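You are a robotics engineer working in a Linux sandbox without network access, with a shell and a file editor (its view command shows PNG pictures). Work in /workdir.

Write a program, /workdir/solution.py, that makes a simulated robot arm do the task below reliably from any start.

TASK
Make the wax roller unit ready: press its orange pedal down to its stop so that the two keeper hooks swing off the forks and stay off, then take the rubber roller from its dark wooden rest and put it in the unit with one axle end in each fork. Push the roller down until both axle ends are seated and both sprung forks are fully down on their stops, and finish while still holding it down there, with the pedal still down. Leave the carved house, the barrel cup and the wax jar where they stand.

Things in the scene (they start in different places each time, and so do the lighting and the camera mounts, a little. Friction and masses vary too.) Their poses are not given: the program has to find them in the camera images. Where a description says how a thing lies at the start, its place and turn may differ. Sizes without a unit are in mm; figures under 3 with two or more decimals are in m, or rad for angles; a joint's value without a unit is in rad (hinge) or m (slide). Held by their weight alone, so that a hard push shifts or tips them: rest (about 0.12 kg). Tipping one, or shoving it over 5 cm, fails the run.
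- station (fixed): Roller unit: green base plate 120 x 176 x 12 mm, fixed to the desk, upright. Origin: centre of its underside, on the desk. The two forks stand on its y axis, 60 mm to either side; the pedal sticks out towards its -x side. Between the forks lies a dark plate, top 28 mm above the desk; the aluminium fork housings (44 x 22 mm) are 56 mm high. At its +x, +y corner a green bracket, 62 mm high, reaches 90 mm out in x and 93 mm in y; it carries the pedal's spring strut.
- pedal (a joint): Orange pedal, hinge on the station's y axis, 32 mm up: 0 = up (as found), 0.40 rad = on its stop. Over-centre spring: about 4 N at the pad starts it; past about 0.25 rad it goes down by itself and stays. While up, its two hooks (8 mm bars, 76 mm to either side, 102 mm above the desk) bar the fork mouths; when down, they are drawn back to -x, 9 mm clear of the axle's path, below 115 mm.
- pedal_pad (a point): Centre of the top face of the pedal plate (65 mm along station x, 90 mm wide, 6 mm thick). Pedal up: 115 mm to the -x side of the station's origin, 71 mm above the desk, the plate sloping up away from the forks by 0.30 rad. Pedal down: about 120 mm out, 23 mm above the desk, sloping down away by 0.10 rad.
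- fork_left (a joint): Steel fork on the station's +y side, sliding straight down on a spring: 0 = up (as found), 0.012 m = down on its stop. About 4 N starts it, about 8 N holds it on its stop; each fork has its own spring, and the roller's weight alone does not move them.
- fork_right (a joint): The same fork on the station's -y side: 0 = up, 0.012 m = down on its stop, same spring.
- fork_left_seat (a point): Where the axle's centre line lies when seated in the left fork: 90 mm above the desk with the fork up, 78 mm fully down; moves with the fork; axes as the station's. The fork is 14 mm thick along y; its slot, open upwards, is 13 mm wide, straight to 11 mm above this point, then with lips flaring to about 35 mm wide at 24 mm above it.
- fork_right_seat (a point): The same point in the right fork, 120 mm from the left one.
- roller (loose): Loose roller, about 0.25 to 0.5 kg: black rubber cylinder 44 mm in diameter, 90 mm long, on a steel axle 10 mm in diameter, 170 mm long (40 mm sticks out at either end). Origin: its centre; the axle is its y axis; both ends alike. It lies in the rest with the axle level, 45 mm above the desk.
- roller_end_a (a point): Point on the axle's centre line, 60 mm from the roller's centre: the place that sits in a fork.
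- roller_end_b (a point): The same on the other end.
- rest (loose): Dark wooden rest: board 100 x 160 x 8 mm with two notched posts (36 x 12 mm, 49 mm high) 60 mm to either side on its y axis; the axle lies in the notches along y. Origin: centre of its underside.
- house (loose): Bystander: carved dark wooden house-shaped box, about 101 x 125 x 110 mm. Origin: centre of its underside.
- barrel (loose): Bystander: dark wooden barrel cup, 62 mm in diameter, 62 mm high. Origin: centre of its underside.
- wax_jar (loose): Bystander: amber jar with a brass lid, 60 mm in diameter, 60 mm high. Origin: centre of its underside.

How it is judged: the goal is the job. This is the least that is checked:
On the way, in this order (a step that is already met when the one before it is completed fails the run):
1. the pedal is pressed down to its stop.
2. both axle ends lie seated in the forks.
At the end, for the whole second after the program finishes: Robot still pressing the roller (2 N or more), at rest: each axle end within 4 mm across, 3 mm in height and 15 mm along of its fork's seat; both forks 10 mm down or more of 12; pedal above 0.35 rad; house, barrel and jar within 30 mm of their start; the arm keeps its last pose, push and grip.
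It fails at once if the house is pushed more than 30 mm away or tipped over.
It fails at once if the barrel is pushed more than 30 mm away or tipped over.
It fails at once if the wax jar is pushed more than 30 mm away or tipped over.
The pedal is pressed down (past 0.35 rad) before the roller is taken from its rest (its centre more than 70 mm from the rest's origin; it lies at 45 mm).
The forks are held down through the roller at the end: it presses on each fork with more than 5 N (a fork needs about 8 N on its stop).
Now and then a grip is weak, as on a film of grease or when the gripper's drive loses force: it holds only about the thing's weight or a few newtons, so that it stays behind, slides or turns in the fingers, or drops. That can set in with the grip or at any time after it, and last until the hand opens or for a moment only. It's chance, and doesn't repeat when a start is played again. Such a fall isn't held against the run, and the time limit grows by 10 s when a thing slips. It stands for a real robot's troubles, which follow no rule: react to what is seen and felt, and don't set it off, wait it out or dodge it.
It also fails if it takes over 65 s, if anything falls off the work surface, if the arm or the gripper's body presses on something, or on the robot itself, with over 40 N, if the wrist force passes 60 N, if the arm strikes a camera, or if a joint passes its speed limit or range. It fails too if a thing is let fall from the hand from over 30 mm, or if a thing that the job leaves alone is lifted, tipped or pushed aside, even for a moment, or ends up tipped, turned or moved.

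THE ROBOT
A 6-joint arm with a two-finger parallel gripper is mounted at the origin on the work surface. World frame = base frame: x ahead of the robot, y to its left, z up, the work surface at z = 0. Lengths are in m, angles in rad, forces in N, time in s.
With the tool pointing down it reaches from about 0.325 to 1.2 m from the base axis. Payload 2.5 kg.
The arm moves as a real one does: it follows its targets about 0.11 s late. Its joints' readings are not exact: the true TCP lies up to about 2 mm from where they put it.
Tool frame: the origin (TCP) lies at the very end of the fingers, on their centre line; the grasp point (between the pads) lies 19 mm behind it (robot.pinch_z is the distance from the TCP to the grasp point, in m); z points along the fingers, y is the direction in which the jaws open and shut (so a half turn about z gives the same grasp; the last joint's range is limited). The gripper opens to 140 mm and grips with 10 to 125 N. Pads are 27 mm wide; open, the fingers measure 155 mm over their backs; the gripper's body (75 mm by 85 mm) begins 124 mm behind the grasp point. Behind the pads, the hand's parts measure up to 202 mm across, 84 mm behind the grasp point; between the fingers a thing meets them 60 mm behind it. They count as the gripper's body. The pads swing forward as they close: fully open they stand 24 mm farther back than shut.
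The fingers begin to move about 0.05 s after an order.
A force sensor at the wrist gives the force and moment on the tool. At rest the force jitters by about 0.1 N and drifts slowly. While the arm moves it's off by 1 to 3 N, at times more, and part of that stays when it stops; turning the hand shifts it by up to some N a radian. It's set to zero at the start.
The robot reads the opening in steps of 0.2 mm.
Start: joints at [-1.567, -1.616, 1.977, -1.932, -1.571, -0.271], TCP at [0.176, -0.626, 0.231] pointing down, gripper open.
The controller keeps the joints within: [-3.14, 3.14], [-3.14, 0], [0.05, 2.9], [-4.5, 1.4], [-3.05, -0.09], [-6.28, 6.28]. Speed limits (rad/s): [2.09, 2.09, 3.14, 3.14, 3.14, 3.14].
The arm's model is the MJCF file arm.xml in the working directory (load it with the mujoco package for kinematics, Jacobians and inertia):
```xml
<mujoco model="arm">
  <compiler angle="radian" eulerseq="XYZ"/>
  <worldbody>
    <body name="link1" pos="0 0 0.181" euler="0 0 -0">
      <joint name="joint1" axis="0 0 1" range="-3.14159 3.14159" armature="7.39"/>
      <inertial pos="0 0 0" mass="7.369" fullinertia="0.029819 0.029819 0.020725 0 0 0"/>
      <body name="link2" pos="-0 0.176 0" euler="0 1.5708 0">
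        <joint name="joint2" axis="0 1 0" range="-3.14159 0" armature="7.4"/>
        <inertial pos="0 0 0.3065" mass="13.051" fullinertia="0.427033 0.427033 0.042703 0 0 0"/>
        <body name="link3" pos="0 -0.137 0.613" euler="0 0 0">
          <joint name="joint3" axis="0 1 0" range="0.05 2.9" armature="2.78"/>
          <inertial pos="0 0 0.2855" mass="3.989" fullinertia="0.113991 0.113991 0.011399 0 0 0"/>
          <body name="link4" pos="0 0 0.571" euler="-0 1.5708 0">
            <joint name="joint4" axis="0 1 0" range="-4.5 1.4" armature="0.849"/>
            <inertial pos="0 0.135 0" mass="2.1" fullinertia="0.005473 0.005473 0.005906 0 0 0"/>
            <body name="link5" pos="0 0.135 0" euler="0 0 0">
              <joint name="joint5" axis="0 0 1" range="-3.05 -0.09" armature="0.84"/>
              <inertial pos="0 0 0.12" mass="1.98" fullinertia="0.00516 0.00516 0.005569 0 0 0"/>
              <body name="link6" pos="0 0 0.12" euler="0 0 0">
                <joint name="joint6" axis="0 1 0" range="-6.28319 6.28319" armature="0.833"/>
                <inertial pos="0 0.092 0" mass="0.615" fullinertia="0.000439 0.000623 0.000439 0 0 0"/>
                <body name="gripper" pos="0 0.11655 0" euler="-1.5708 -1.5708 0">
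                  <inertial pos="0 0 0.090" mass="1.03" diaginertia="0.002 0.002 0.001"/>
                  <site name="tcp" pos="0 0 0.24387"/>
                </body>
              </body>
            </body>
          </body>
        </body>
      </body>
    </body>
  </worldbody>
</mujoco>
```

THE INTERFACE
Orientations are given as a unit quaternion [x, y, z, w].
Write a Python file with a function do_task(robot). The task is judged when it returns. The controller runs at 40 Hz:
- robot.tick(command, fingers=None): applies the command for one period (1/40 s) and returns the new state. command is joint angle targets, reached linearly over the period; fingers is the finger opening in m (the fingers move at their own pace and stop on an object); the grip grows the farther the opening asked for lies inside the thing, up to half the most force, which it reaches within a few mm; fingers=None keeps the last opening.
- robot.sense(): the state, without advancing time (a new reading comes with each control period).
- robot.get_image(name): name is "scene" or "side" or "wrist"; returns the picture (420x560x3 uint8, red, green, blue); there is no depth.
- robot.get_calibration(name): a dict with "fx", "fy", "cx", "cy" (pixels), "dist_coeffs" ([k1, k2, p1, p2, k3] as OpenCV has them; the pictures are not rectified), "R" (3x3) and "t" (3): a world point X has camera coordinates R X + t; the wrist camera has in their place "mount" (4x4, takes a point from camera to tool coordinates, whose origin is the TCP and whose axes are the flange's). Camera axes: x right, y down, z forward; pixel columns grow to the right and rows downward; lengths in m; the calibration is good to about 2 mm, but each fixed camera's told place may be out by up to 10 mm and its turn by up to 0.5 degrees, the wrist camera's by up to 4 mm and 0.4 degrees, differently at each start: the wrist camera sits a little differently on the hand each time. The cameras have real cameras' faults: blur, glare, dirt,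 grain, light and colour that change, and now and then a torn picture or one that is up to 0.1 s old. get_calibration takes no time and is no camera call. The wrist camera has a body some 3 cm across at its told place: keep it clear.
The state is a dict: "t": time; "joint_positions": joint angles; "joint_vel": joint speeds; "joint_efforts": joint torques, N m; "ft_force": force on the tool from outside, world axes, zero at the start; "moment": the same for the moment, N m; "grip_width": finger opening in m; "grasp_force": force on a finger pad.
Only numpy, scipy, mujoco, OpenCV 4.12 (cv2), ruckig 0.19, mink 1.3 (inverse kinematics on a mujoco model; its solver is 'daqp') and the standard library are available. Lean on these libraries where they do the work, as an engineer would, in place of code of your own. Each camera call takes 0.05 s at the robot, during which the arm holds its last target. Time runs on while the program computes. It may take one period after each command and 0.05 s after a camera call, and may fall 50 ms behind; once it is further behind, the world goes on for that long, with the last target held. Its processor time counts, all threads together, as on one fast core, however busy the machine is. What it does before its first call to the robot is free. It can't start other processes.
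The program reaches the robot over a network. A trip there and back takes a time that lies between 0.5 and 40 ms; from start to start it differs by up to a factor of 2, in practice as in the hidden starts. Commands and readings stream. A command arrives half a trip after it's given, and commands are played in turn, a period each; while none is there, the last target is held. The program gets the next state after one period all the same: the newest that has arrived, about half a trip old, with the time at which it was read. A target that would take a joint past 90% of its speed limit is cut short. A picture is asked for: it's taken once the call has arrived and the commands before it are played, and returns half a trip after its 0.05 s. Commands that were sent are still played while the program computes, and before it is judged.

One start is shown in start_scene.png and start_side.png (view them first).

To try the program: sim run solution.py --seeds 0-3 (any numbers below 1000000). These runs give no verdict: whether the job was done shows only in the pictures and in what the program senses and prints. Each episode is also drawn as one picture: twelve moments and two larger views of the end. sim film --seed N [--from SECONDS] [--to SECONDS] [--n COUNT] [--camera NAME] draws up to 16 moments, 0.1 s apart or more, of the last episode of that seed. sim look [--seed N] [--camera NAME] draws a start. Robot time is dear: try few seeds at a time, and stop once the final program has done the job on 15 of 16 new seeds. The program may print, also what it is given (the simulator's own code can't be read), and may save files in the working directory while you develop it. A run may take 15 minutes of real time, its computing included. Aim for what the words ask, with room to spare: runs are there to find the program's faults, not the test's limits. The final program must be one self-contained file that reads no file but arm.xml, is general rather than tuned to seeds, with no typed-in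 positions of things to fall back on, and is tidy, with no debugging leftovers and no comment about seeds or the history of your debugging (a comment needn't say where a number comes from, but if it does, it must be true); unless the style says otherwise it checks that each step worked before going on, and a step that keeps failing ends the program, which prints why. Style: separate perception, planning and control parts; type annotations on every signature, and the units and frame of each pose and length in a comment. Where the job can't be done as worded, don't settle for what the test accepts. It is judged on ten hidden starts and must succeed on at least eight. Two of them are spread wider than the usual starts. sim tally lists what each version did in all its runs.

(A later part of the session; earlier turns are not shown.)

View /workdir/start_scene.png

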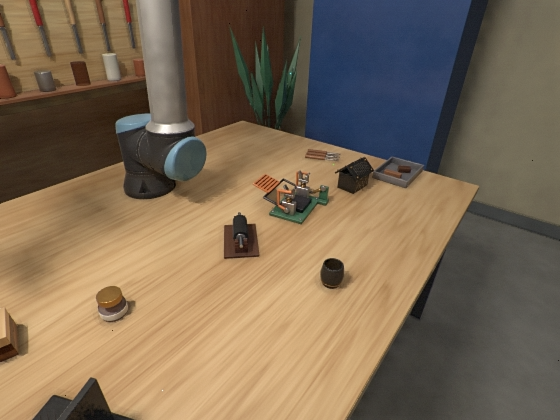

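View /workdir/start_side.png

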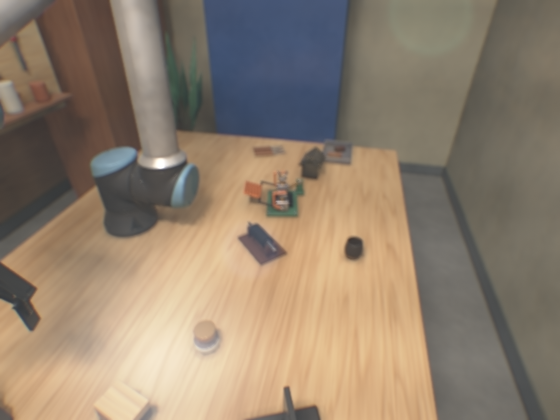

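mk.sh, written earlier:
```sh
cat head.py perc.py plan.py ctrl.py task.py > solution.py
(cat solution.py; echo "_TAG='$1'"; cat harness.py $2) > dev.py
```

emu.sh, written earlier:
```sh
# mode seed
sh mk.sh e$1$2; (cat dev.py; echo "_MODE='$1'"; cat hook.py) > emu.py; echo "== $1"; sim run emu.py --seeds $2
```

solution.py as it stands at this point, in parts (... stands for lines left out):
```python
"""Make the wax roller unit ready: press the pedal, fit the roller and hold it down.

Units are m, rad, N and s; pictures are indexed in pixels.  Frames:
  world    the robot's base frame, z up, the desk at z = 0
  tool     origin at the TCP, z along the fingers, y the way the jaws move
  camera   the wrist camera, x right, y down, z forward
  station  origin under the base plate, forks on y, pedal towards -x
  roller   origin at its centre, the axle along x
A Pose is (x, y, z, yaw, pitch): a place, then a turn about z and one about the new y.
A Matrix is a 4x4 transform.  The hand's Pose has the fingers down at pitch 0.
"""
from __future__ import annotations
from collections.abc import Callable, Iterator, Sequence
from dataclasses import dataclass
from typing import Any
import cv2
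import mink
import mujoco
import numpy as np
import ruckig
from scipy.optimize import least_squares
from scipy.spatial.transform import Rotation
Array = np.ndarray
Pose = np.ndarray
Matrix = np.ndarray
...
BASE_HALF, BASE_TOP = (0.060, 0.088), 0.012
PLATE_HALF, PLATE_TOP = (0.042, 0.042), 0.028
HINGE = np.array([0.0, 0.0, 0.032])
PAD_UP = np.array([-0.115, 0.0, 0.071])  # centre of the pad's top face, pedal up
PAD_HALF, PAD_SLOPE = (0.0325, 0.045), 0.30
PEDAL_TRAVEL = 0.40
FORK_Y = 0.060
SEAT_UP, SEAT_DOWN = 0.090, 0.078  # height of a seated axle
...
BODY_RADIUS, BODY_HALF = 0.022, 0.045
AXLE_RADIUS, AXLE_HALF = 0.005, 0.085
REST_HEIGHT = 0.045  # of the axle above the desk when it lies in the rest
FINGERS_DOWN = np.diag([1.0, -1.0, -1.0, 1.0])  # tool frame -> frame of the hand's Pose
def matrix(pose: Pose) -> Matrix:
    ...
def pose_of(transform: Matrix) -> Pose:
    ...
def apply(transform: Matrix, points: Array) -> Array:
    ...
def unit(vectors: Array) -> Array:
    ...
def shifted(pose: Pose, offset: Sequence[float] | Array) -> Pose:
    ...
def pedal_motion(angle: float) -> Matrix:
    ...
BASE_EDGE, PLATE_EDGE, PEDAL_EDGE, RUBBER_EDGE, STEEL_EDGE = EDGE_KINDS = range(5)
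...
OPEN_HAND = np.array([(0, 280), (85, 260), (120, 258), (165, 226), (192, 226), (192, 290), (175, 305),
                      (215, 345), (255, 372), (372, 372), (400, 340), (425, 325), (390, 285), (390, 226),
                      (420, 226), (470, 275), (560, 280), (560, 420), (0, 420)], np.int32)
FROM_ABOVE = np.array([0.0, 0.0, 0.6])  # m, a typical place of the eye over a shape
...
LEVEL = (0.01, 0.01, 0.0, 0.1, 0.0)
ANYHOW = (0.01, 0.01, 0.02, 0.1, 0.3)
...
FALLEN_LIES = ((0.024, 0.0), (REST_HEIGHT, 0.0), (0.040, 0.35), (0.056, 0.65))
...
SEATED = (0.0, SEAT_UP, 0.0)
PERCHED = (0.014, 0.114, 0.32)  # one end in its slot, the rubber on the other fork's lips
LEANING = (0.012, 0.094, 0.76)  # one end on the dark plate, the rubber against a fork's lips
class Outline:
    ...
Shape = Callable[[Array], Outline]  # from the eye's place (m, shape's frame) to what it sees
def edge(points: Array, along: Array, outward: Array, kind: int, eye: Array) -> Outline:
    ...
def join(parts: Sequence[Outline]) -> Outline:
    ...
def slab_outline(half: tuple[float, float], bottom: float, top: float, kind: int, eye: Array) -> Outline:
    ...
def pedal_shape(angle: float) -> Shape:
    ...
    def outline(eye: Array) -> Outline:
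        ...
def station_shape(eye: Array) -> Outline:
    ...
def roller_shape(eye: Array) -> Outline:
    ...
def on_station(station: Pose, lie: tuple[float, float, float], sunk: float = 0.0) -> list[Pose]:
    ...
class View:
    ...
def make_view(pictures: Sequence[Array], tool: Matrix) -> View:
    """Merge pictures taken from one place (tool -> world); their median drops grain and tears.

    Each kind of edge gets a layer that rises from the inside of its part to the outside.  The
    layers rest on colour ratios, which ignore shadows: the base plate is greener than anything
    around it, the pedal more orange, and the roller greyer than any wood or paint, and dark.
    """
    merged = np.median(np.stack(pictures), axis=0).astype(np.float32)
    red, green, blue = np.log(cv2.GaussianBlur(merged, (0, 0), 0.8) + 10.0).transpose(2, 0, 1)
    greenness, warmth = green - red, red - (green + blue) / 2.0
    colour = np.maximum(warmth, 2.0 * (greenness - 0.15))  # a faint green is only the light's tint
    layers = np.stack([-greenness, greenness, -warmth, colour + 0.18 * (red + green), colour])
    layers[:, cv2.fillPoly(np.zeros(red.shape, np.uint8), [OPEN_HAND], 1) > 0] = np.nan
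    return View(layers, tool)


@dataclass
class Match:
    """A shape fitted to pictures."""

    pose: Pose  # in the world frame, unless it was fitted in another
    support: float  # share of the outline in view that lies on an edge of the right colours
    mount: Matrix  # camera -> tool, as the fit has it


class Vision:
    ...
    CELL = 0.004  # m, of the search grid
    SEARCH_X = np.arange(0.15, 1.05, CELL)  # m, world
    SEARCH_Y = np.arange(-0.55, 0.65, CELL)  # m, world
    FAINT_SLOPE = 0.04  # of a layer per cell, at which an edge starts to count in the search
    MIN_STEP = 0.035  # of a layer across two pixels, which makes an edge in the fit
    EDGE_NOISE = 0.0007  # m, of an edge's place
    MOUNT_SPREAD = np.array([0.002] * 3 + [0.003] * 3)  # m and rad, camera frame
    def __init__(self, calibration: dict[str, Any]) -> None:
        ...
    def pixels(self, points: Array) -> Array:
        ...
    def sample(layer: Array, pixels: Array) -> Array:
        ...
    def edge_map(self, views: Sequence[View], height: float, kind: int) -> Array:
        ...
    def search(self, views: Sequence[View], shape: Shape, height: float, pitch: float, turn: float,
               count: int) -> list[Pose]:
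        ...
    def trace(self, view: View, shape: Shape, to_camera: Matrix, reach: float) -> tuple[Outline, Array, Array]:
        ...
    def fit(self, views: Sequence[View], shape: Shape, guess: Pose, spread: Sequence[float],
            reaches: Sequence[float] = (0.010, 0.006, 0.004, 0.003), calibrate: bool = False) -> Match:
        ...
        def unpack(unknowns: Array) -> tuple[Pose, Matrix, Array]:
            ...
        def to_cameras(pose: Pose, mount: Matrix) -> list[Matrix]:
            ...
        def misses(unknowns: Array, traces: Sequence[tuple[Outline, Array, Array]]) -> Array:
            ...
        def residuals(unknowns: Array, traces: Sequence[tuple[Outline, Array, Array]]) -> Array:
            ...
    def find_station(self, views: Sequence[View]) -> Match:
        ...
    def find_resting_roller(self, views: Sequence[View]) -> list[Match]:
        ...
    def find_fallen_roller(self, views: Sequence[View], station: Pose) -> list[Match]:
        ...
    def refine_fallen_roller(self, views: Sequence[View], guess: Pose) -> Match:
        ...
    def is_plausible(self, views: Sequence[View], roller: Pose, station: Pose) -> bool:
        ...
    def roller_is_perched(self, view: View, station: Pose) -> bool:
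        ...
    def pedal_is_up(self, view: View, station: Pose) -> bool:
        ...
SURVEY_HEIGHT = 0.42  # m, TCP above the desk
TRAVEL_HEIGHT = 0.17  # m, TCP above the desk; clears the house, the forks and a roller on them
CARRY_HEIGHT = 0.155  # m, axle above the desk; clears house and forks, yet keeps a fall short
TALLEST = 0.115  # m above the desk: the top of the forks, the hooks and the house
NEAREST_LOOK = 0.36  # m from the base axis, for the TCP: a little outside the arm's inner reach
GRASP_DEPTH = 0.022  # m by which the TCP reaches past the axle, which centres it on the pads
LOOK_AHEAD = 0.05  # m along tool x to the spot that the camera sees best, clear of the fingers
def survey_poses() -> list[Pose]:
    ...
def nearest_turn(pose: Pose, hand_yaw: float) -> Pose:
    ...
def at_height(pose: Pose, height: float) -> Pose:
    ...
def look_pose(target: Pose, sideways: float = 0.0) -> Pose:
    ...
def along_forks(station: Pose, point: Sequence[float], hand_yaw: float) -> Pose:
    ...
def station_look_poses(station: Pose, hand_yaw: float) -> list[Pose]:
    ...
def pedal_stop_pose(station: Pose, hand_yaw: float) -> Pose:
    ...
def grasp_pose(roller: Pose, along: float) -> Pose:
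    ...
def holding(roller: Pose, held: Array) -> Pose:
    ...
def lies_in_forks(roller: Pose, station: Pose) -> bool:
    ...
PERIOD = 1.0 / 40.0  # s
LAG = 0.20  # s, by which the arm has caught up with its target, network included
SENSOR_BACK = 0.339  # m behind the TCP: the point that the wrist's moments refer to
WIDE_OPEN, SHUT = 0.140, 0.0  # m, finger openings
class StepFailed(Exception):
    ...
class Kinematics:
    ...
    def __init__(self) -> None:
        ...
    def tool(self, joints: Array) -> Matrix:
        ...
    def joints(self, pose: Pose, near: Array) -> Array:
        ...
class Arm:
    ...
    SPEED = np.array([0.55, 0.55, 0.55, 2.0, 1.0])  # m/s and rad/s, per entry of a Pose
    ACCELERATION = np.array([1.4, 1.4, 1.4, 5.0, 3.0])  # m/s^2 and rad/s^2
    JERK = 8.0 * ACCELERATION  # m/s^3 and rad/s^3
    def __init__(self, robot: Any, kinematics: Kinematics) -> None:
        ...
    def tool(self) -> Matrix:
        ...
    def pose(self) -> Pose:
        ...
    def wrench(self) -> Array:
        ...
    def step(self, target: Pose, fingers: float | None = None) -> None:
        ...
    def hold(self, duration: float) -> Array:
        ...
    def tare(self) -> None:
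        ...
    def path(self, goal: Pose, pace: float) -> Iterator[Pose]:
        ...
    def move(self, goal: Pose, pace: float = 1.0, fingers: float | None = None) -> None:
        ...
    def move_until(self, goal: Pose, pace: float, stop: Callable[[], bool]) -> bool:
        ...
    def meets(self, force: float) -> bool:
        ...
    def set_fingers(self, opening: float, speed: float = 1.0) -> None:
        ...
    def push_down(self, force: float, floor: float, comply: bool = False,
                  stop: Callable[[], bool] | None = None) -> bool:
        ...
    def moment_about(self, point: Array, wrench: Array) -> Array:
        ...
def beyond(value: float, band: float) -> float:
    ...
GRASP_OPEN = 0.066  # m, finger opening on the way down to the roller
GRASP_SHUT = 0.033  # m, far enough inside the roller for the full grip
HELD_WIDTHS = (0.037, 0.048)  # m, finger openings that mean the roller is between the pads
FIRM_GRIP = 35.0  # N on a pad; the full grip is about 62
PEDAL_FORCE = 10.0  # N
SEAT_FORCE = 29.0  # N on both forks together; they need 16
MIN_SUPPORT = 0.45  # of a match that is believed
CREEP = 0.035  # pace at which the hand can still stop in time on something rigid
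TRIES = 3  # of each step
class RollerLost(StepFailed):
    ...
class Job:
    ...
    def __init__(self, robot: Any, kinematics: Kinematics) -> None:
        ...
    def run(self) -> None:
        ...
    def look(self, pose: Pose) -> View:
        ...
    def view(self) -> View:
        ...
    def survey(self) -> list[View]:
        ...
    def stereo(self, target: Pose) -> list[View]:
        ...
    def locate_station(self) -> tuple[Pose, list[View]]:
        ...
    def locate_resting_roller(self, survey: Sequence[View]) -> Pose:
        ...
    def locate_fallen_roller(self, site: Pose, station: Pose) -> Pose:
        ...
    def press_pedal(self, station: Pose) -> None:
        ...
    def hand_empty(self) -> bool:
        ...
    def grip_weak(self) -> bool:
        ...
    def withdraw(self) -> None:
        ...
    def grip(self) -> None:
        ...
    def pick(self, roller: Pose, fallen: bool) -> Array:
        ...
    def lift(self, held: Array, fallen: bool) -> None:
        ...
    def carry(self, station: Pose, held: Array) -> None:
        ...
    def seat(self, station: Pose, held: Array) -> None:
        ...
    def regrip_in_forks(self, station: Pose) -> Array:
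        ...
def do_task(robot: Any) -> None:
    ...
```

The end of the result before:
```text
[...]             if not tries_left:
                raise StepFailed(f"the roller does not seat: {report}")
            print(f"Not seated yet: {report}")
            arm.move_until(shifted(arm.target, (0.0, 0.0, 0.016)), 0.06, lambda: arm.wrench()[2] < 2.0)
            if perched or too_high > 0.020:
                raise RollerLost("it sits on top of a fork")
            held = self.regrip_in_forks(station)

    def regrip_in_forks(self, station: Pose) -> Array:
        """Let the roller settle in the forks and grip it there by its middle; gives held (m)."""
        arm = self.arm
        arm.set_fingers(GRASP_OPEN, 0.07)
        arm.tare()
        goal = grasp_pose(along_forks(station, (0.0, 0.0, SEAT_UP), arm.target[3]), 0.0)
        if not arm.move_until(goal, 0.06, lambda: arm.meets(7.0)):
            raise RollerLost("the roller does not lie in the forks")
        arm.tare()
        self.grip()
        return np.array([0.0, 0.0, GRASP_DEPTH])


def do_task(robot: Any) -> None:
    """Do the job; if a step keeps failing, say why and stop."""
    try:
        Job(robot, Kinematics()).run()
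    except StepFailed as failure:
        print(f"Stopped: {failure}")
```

```bash
cd /workdir; sed -i 's/pose: Pose  # in the world frame, unless it was fitted in another/pose: Pose  # world/' perc.py
sed -i 's/^  camera   the wrist camera/  hand     the tool frame turned half round its x axis: z points back from the fingertips\n&/' head.py
sh mk.sh f; head -14 solution.py; sim run solution.py --seeds 100-115
```

```text
"""Make the wax roller unit ready: press the pedal, fit the roller and hold it down.

Units are m, rad, N and s; pictures are indexed in pixels.  Frames:
  world    the robot's base frame, z up, the desk at z = 0
  tool     origin at the TCP, z along the fingers, y the way the jaws move
  hand     the tool frame turned half round its x axis: z points back from the fingertips
  camera   the wrist camera, x right, y down, z forward
  station  origin under the base plate, forks on y, pedal towards -x
  roller   origin at its centre, the axle along x
A Pose is (x, y, z, yaw, pitch): a place, then a turn about z and one about the new y.
A Matrix is a 4x4 transform.  The hand's Pose has the fingers down at pitch 0.
"""
from __future__ import annotations

seed 100: ran (31.22 s, 0.56 s of it while the program computed)
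  peaks (forces smoothed over 0.04 s; joint_speed as a share of its limit): {'wrist_N': 28.02, 'joint_speed': 0.67}
  printed:
    Roller seated and held down: axle -0.1 mm from the stops, 13.2 N on the lesser fork
seed 101: ran (30.67 s, 0.66 s of it while the program computed)
  peaks (forces smoothed over 0.04 s; joint_speed as a share of its limit): {'wrist_N': 26.93, 'joint_speed': 0.67}
  printed:
    Roller seated and held down: axle -0.1 mm from the stops, 12.7 N on the lesser fork
seed 102: ran (30.5 s, 0.69 s of it while the program computed)
  peaks (forces smoothed over 0.04 s; joint_speed as a share of its limit): {'wrist_N': 26.06, 'joint_speed': 0.66}
  printed:
    Roller seated and held down: axle +0.0 mm from the stops, 10.7 N on the lesser fork
seed 103: ran (31.22 s, 0.64 s of it while the program computed)
  peaks (forces smoothed over 0.04 s; joint_speed as a share of its limit): {'wrist_N': 28.16, 'joint_speed': 0.67}
  printed:
    Roller seated and held down: axle -0.0 mm from the stops, 12.5 N on the lesser fork
seed 104: ran (32.9 s, 0.62 s of it while the program computed)
  peaks (forces smoothed over 0.04 s; joint_speed as a share of its limit): {'wrist_N': 25.21, 'joint_speed': 0.66}
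  printed:
    Roller seated and held down: axle -0.1 mm from the stops, 12.1 N on the lesser fork
seed 105: ran (30.88 s, 0.64 s of it while the program computed)
  peaks (forces smoothed over 0.04 s; joint_speed as a share of its limit): {'wrist_N': 28.07, 'joint_speed': 0.66}
  printed:
    Roller seated and held down: axle +0.0 mm from the stops, 11.7 N on the lesser fork
seed 106: ran (30.97 s, 0.68 s of it while the program computed)
  peaks (forces smoothed over 0.04 s; joint_speed as a share of its limit): {'wrist_N': 28.32, 'joint_speed': 0.67}
  printed:
    Roller seated and held down: axle -0.1 mm from the stops, 10.6 N on the lesser fork
seed 107: ran (45.5 s, 0.78 s of it while the program computed)
  peaks (forces smoothed over 0.04 s; joint_speed as a share of its limit): {'wrist_N': 34.06, 'joint_speed': 0.66}
  printed:
    Not seated yet: axle -5.7 mm from the stops, 10.8 N on the lesser fork
    Not seated yet: axle -6.9 mm from the stops, -0.5 N on the lesser fork
    Roller seated and held down: axle -0.1 mm from the stops, 11.7 N on the lesser fork
seed 108: ran (31.13 s, 0.68 s of it while the program computed)
  peaks (forces smoothed over 0.04 s; joint_speed as a share of its limit): {'wrist_N': 30.36, 'joint_speed': 0.66}
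  printed:
    Roller seated and held down: axle -0.0 mm from the stops, 10.4 N on the lesser fork
seed 109: ran (30.84 s, 0.68 s of it while the program computed)
  peaks (forces smoothed over 0.04 s; joint_speed as a share of its limit): {'wrist_N': 25.9, 'joint_speed': 0.67}
  printed:
    Roller seated and held down: axle -0.2 mm from the stops, 12.7 N on the lesser fork
seed 110: ran (30.66 s, 0.68 s of it while the program computed)
  peaks (forces smoothed over 0.04 s; joint_speed as a share of its limit): {'wrist_N': 28.71, 'joint_speed': 0.67}
  printed:
    Roller seated and held down: axle +0.0 mm from the stops, 12.5 N on the lesser fork
seed 111: ran (32.11 s, 0.64 s of it while the program computed)
  peaks (forces smoothed over 0.04 s; joint_speed as a share of its limit): {'wrist_N': 30.86, 'joint_speed': 0.66}
  printed:
    Roller seated and held down: axle +0.0 mm from the stops, 11.9 N on the lesser fork
seed 112: ran (31.37 s, 0.68 s of it while the program computed)
  peaks (forces smoothed over 0.04 s; joint_speed as a share of its limit): {'wrist_N': 28.12, 'joint_speed': 0.67}
  printed:
    Roller seated and held down: axle -0.1 mm from the stops, 12.6 N on the lesser fork
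seed 113: ran (31.27 s, 0.61 s of it while the program computed)
  peaks (forces smoothed over 0.04 s; joint_speed as a share of its limit): {'wrist_N': 29.03, 'joint_speed': 0.66}
  printed:
    Roller seated and held down: axle +0.0 mm from the stops, 10.8 N on the lesser fork
seed 114: ran (31.26 s, 0.68 s of it while the program computed)
  peaks (forces smoothed over 0.04 s; joint_speed as a share of its limit): {'wrist_N': 28.83, 'joint_speed': 0.67}
  printed:
    Roller seated and held down: axle -0.0 mm from the stops, 12.8 N on the lesser fork
seed 115: ran (31.49 s, 0.66 s of it while the program computed)
  peaks (forces smoothed over 0.04 s; joint_speed as a share of its limit): {'wrist_N': 29.17, 'joint_speed': 0.67}
  printed:
    Roller seated and held down: axle -0.0 mm from the stops, 13.2 N on the lesser fork
seed 100 drawn, picture: /workdir/pics/film_41_100.png
seed 101 drawn, picture: /workdir/pics/film_41_101.png
seed 102 drawn, picture: /workdir/pics/film_41_102.png
seed 103 drawn, picture: /workdir/pics/film_41_103.png
seed 104 drawn, picture: /workdir/pics/film_41_104.png
seed 105 drawn, picture: /workdir/pics/film_41_105.png
seed 106 drawn, picture: /workdir/pics/film_41_106.png
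seed 107 drawn, picture: /workdir/pics/film_41_107.png
seed 108 drawn, picture: /workdir/pics/film_41_108.png
seed 109 drawn, picture: /workdir/pics/film_41_109.png
seed 110 drawn, picture: /workdir/pics/film_41_110.png
seed 111 drawn, picture: /workdir/pics/film_41_111.png
seed 112 drawn, picture: /workdir/pics/film_41_112.png
seed 113 drawn, picture: /workdir/pics/film_41_113.png
seed 114 drawn, picture: /workdir/pics/film_41_114.png
seed 115 drawn, picture: /workdir/pics/film_41_115.png
16 run
```

```bash
cd /workdir; python -c "
import cv2,numpy as np
I=[cv2.imread(f'pics/film_41_{s}.png') for s in range(100,116)]
g=lambda L:np.vstack([np.hstack(L[i:i+4]) for i in range(0,len(L),4)])
cv2.imwrite('m.png',g([i[760:1110,80:530] for i in I]))
cv2.imwrite('m2.png',g([np.hstack([i[70:225,40:290],i[520:675,940:1190]]) for i in I]))"; sim film --seed 107 --from 28 --to 44 --n 16 --camera wrist; sim tally solution.py
```

View /workdir/m.png

View /workdir/m2.png

```text
picture: /workdir/pics/part_2_107.png
versions 1-4: 12 runs
version 5, emu.py: 1 runs, on seeds 8; peak wrist force 36 N, highest fall 54 mm, largest shift of a thing to be left alone 1 mm
version 6, emu.py: 1 runs, on seeds 9; peak wrist force 42 N, highest fall 65 mm, largest shift of a thing to be left alone 0 mm
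version 7, emu.py: 1 runs, on seeds 10; peak wrist force 12 N, highest fall 37 mm, largest shift of a thing to be left alone 0 mm
version 8, emu.py: 1 runs, on seeds 11; peak wrist force 37 N, highest fall 2 mm, largest shift of a thing to be left alone 0 mm
version 9, emu.py: 1 runs, on seeds 12; peak wrist force 29 N, highest fall 2 mm, largest shift of a thing to be left alone 0 mm
version 10, emu.py: 2 runs, on seeds 0-1; peak wrist force 12 N, highest fall 34 mm, largest shift of a thing to be left alone 1 mm
version 11, emu.py: 2 runs, on seeds 3-4; peak wrist force 12 N, highest fall 14 mm, largest shift of a thing to be left alone 0 mm
version 12, emu.py: 1 runs, on seeds 10; peak wrist force 31 N, highest fall 37 mm, largest shift of a thing to be left alone 1 mm
version 13, emu.py: 1 runs, on seeds 3; peak wrist force 31 N, highest fall 13 mm, largest shift of a thing to be left alone 0 mm
version 14, emu.py: 1 runs, on seeds 12; peak wrist force 29 N, highest fall 1 mm, largest shift of a thing to be left alone 0 mm
version 15, emu.py: 1 runs, on seeds 0; peak wrist force 28 N, highest fall 100 mm, largest shift of a thing to be left alone 1 mm
version 16, solution.py as it stands: 16 runs, on seeds 100-115; peak wrist force 34 N, highest fall 0 mm, largest shift of a thing to be left alone 1 mm
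```

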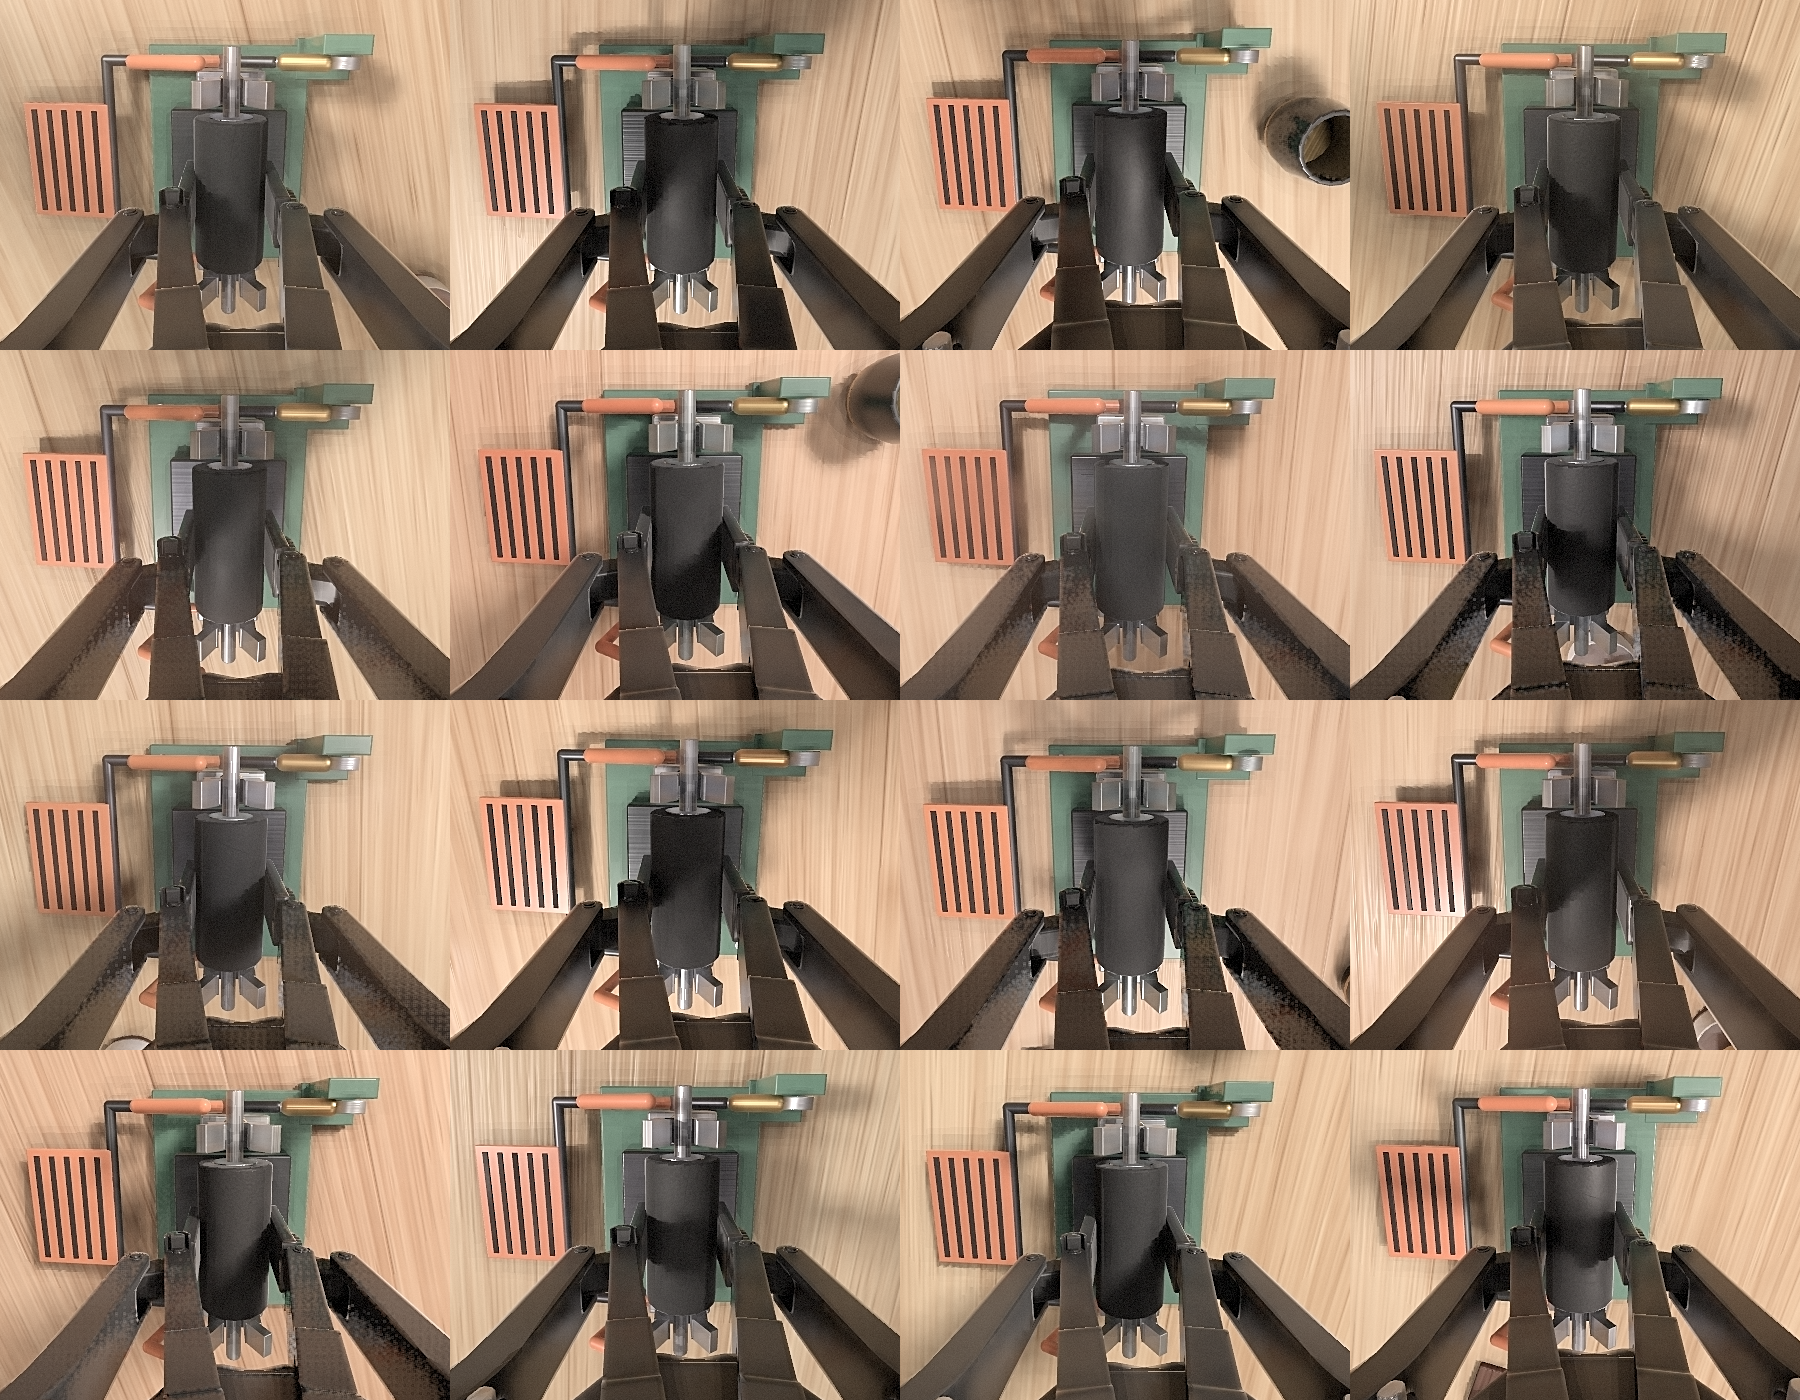

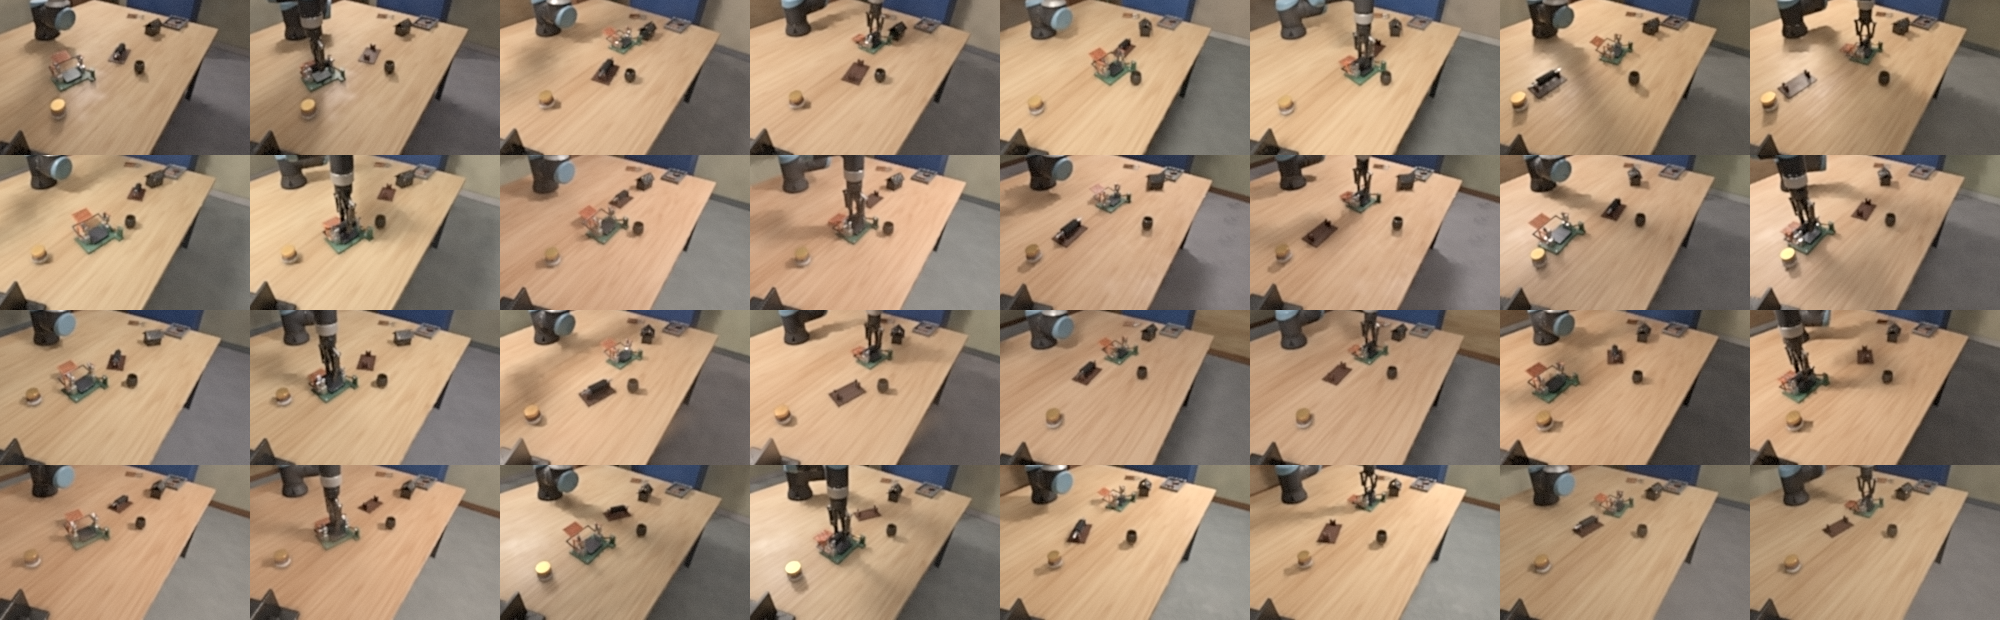

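View /workdir/pics/part_2_107.png

```bash
cd /workdir; mkdir -p dev && mv base.py probe*.py t?.py lib.py pl.py pk.py mont.py hook.py harness.py emu.py emu.sh dev.py mk.sh head.py perc.py plan.py ctrl.py task.py m*.png data dev/; grep -nE "seed|open\(|pickle|print\(" solution.py; sim tally solution.py | tail -1; ls
```

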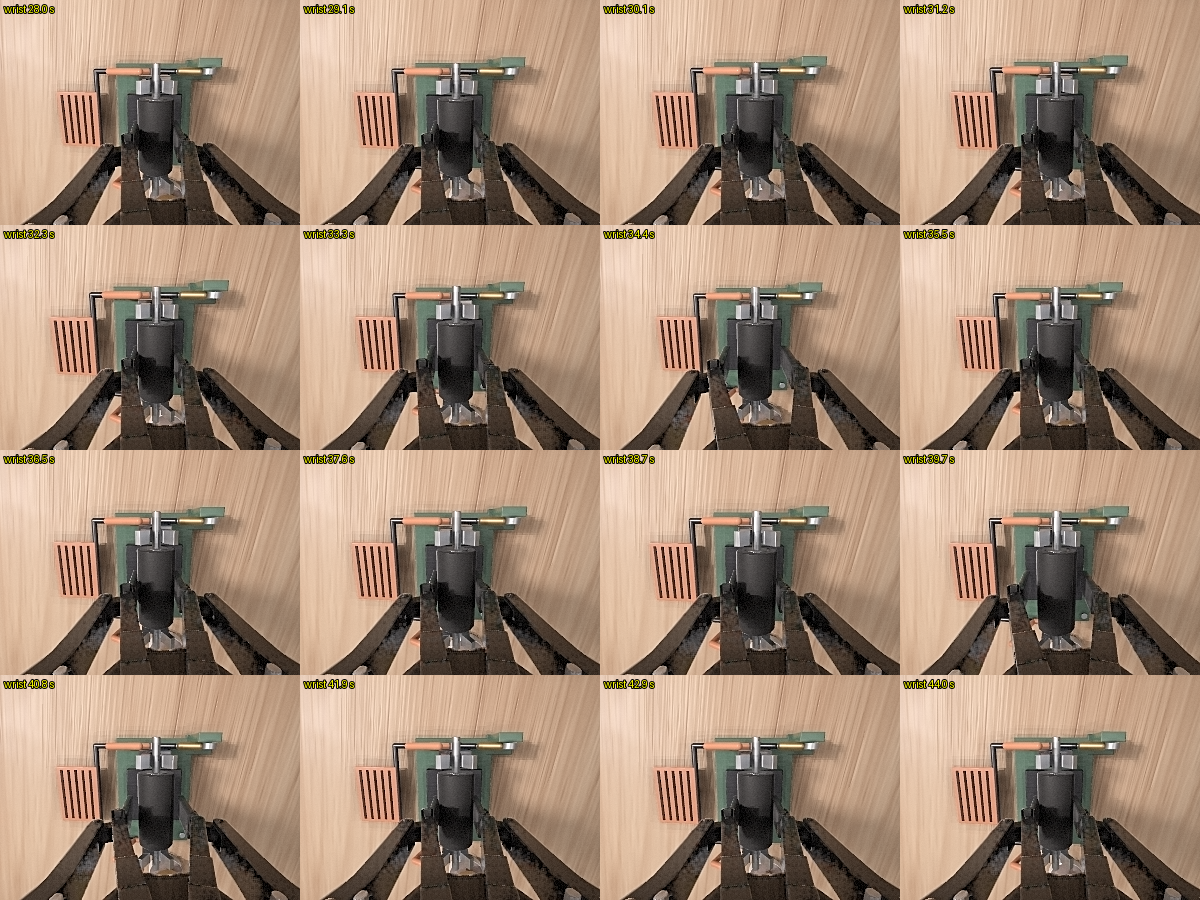

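```text
712:                print(f"Trouble with the roller: {trouble}")
880:                print(f"Roller seated and held down: {report}")
884:            print(f"Not seated yet: {report}")
908:        print(f"Stopped: {failure}")
version 16, solution.py as it stands: 16 runs, on seeds 100-115; peak wrist force 34 N, highest fall 0 mm, largest shift of a thing to be left alone 1 mm
arm.xml
dev
pics
solution.py
start_scene.png
start_side.png
```

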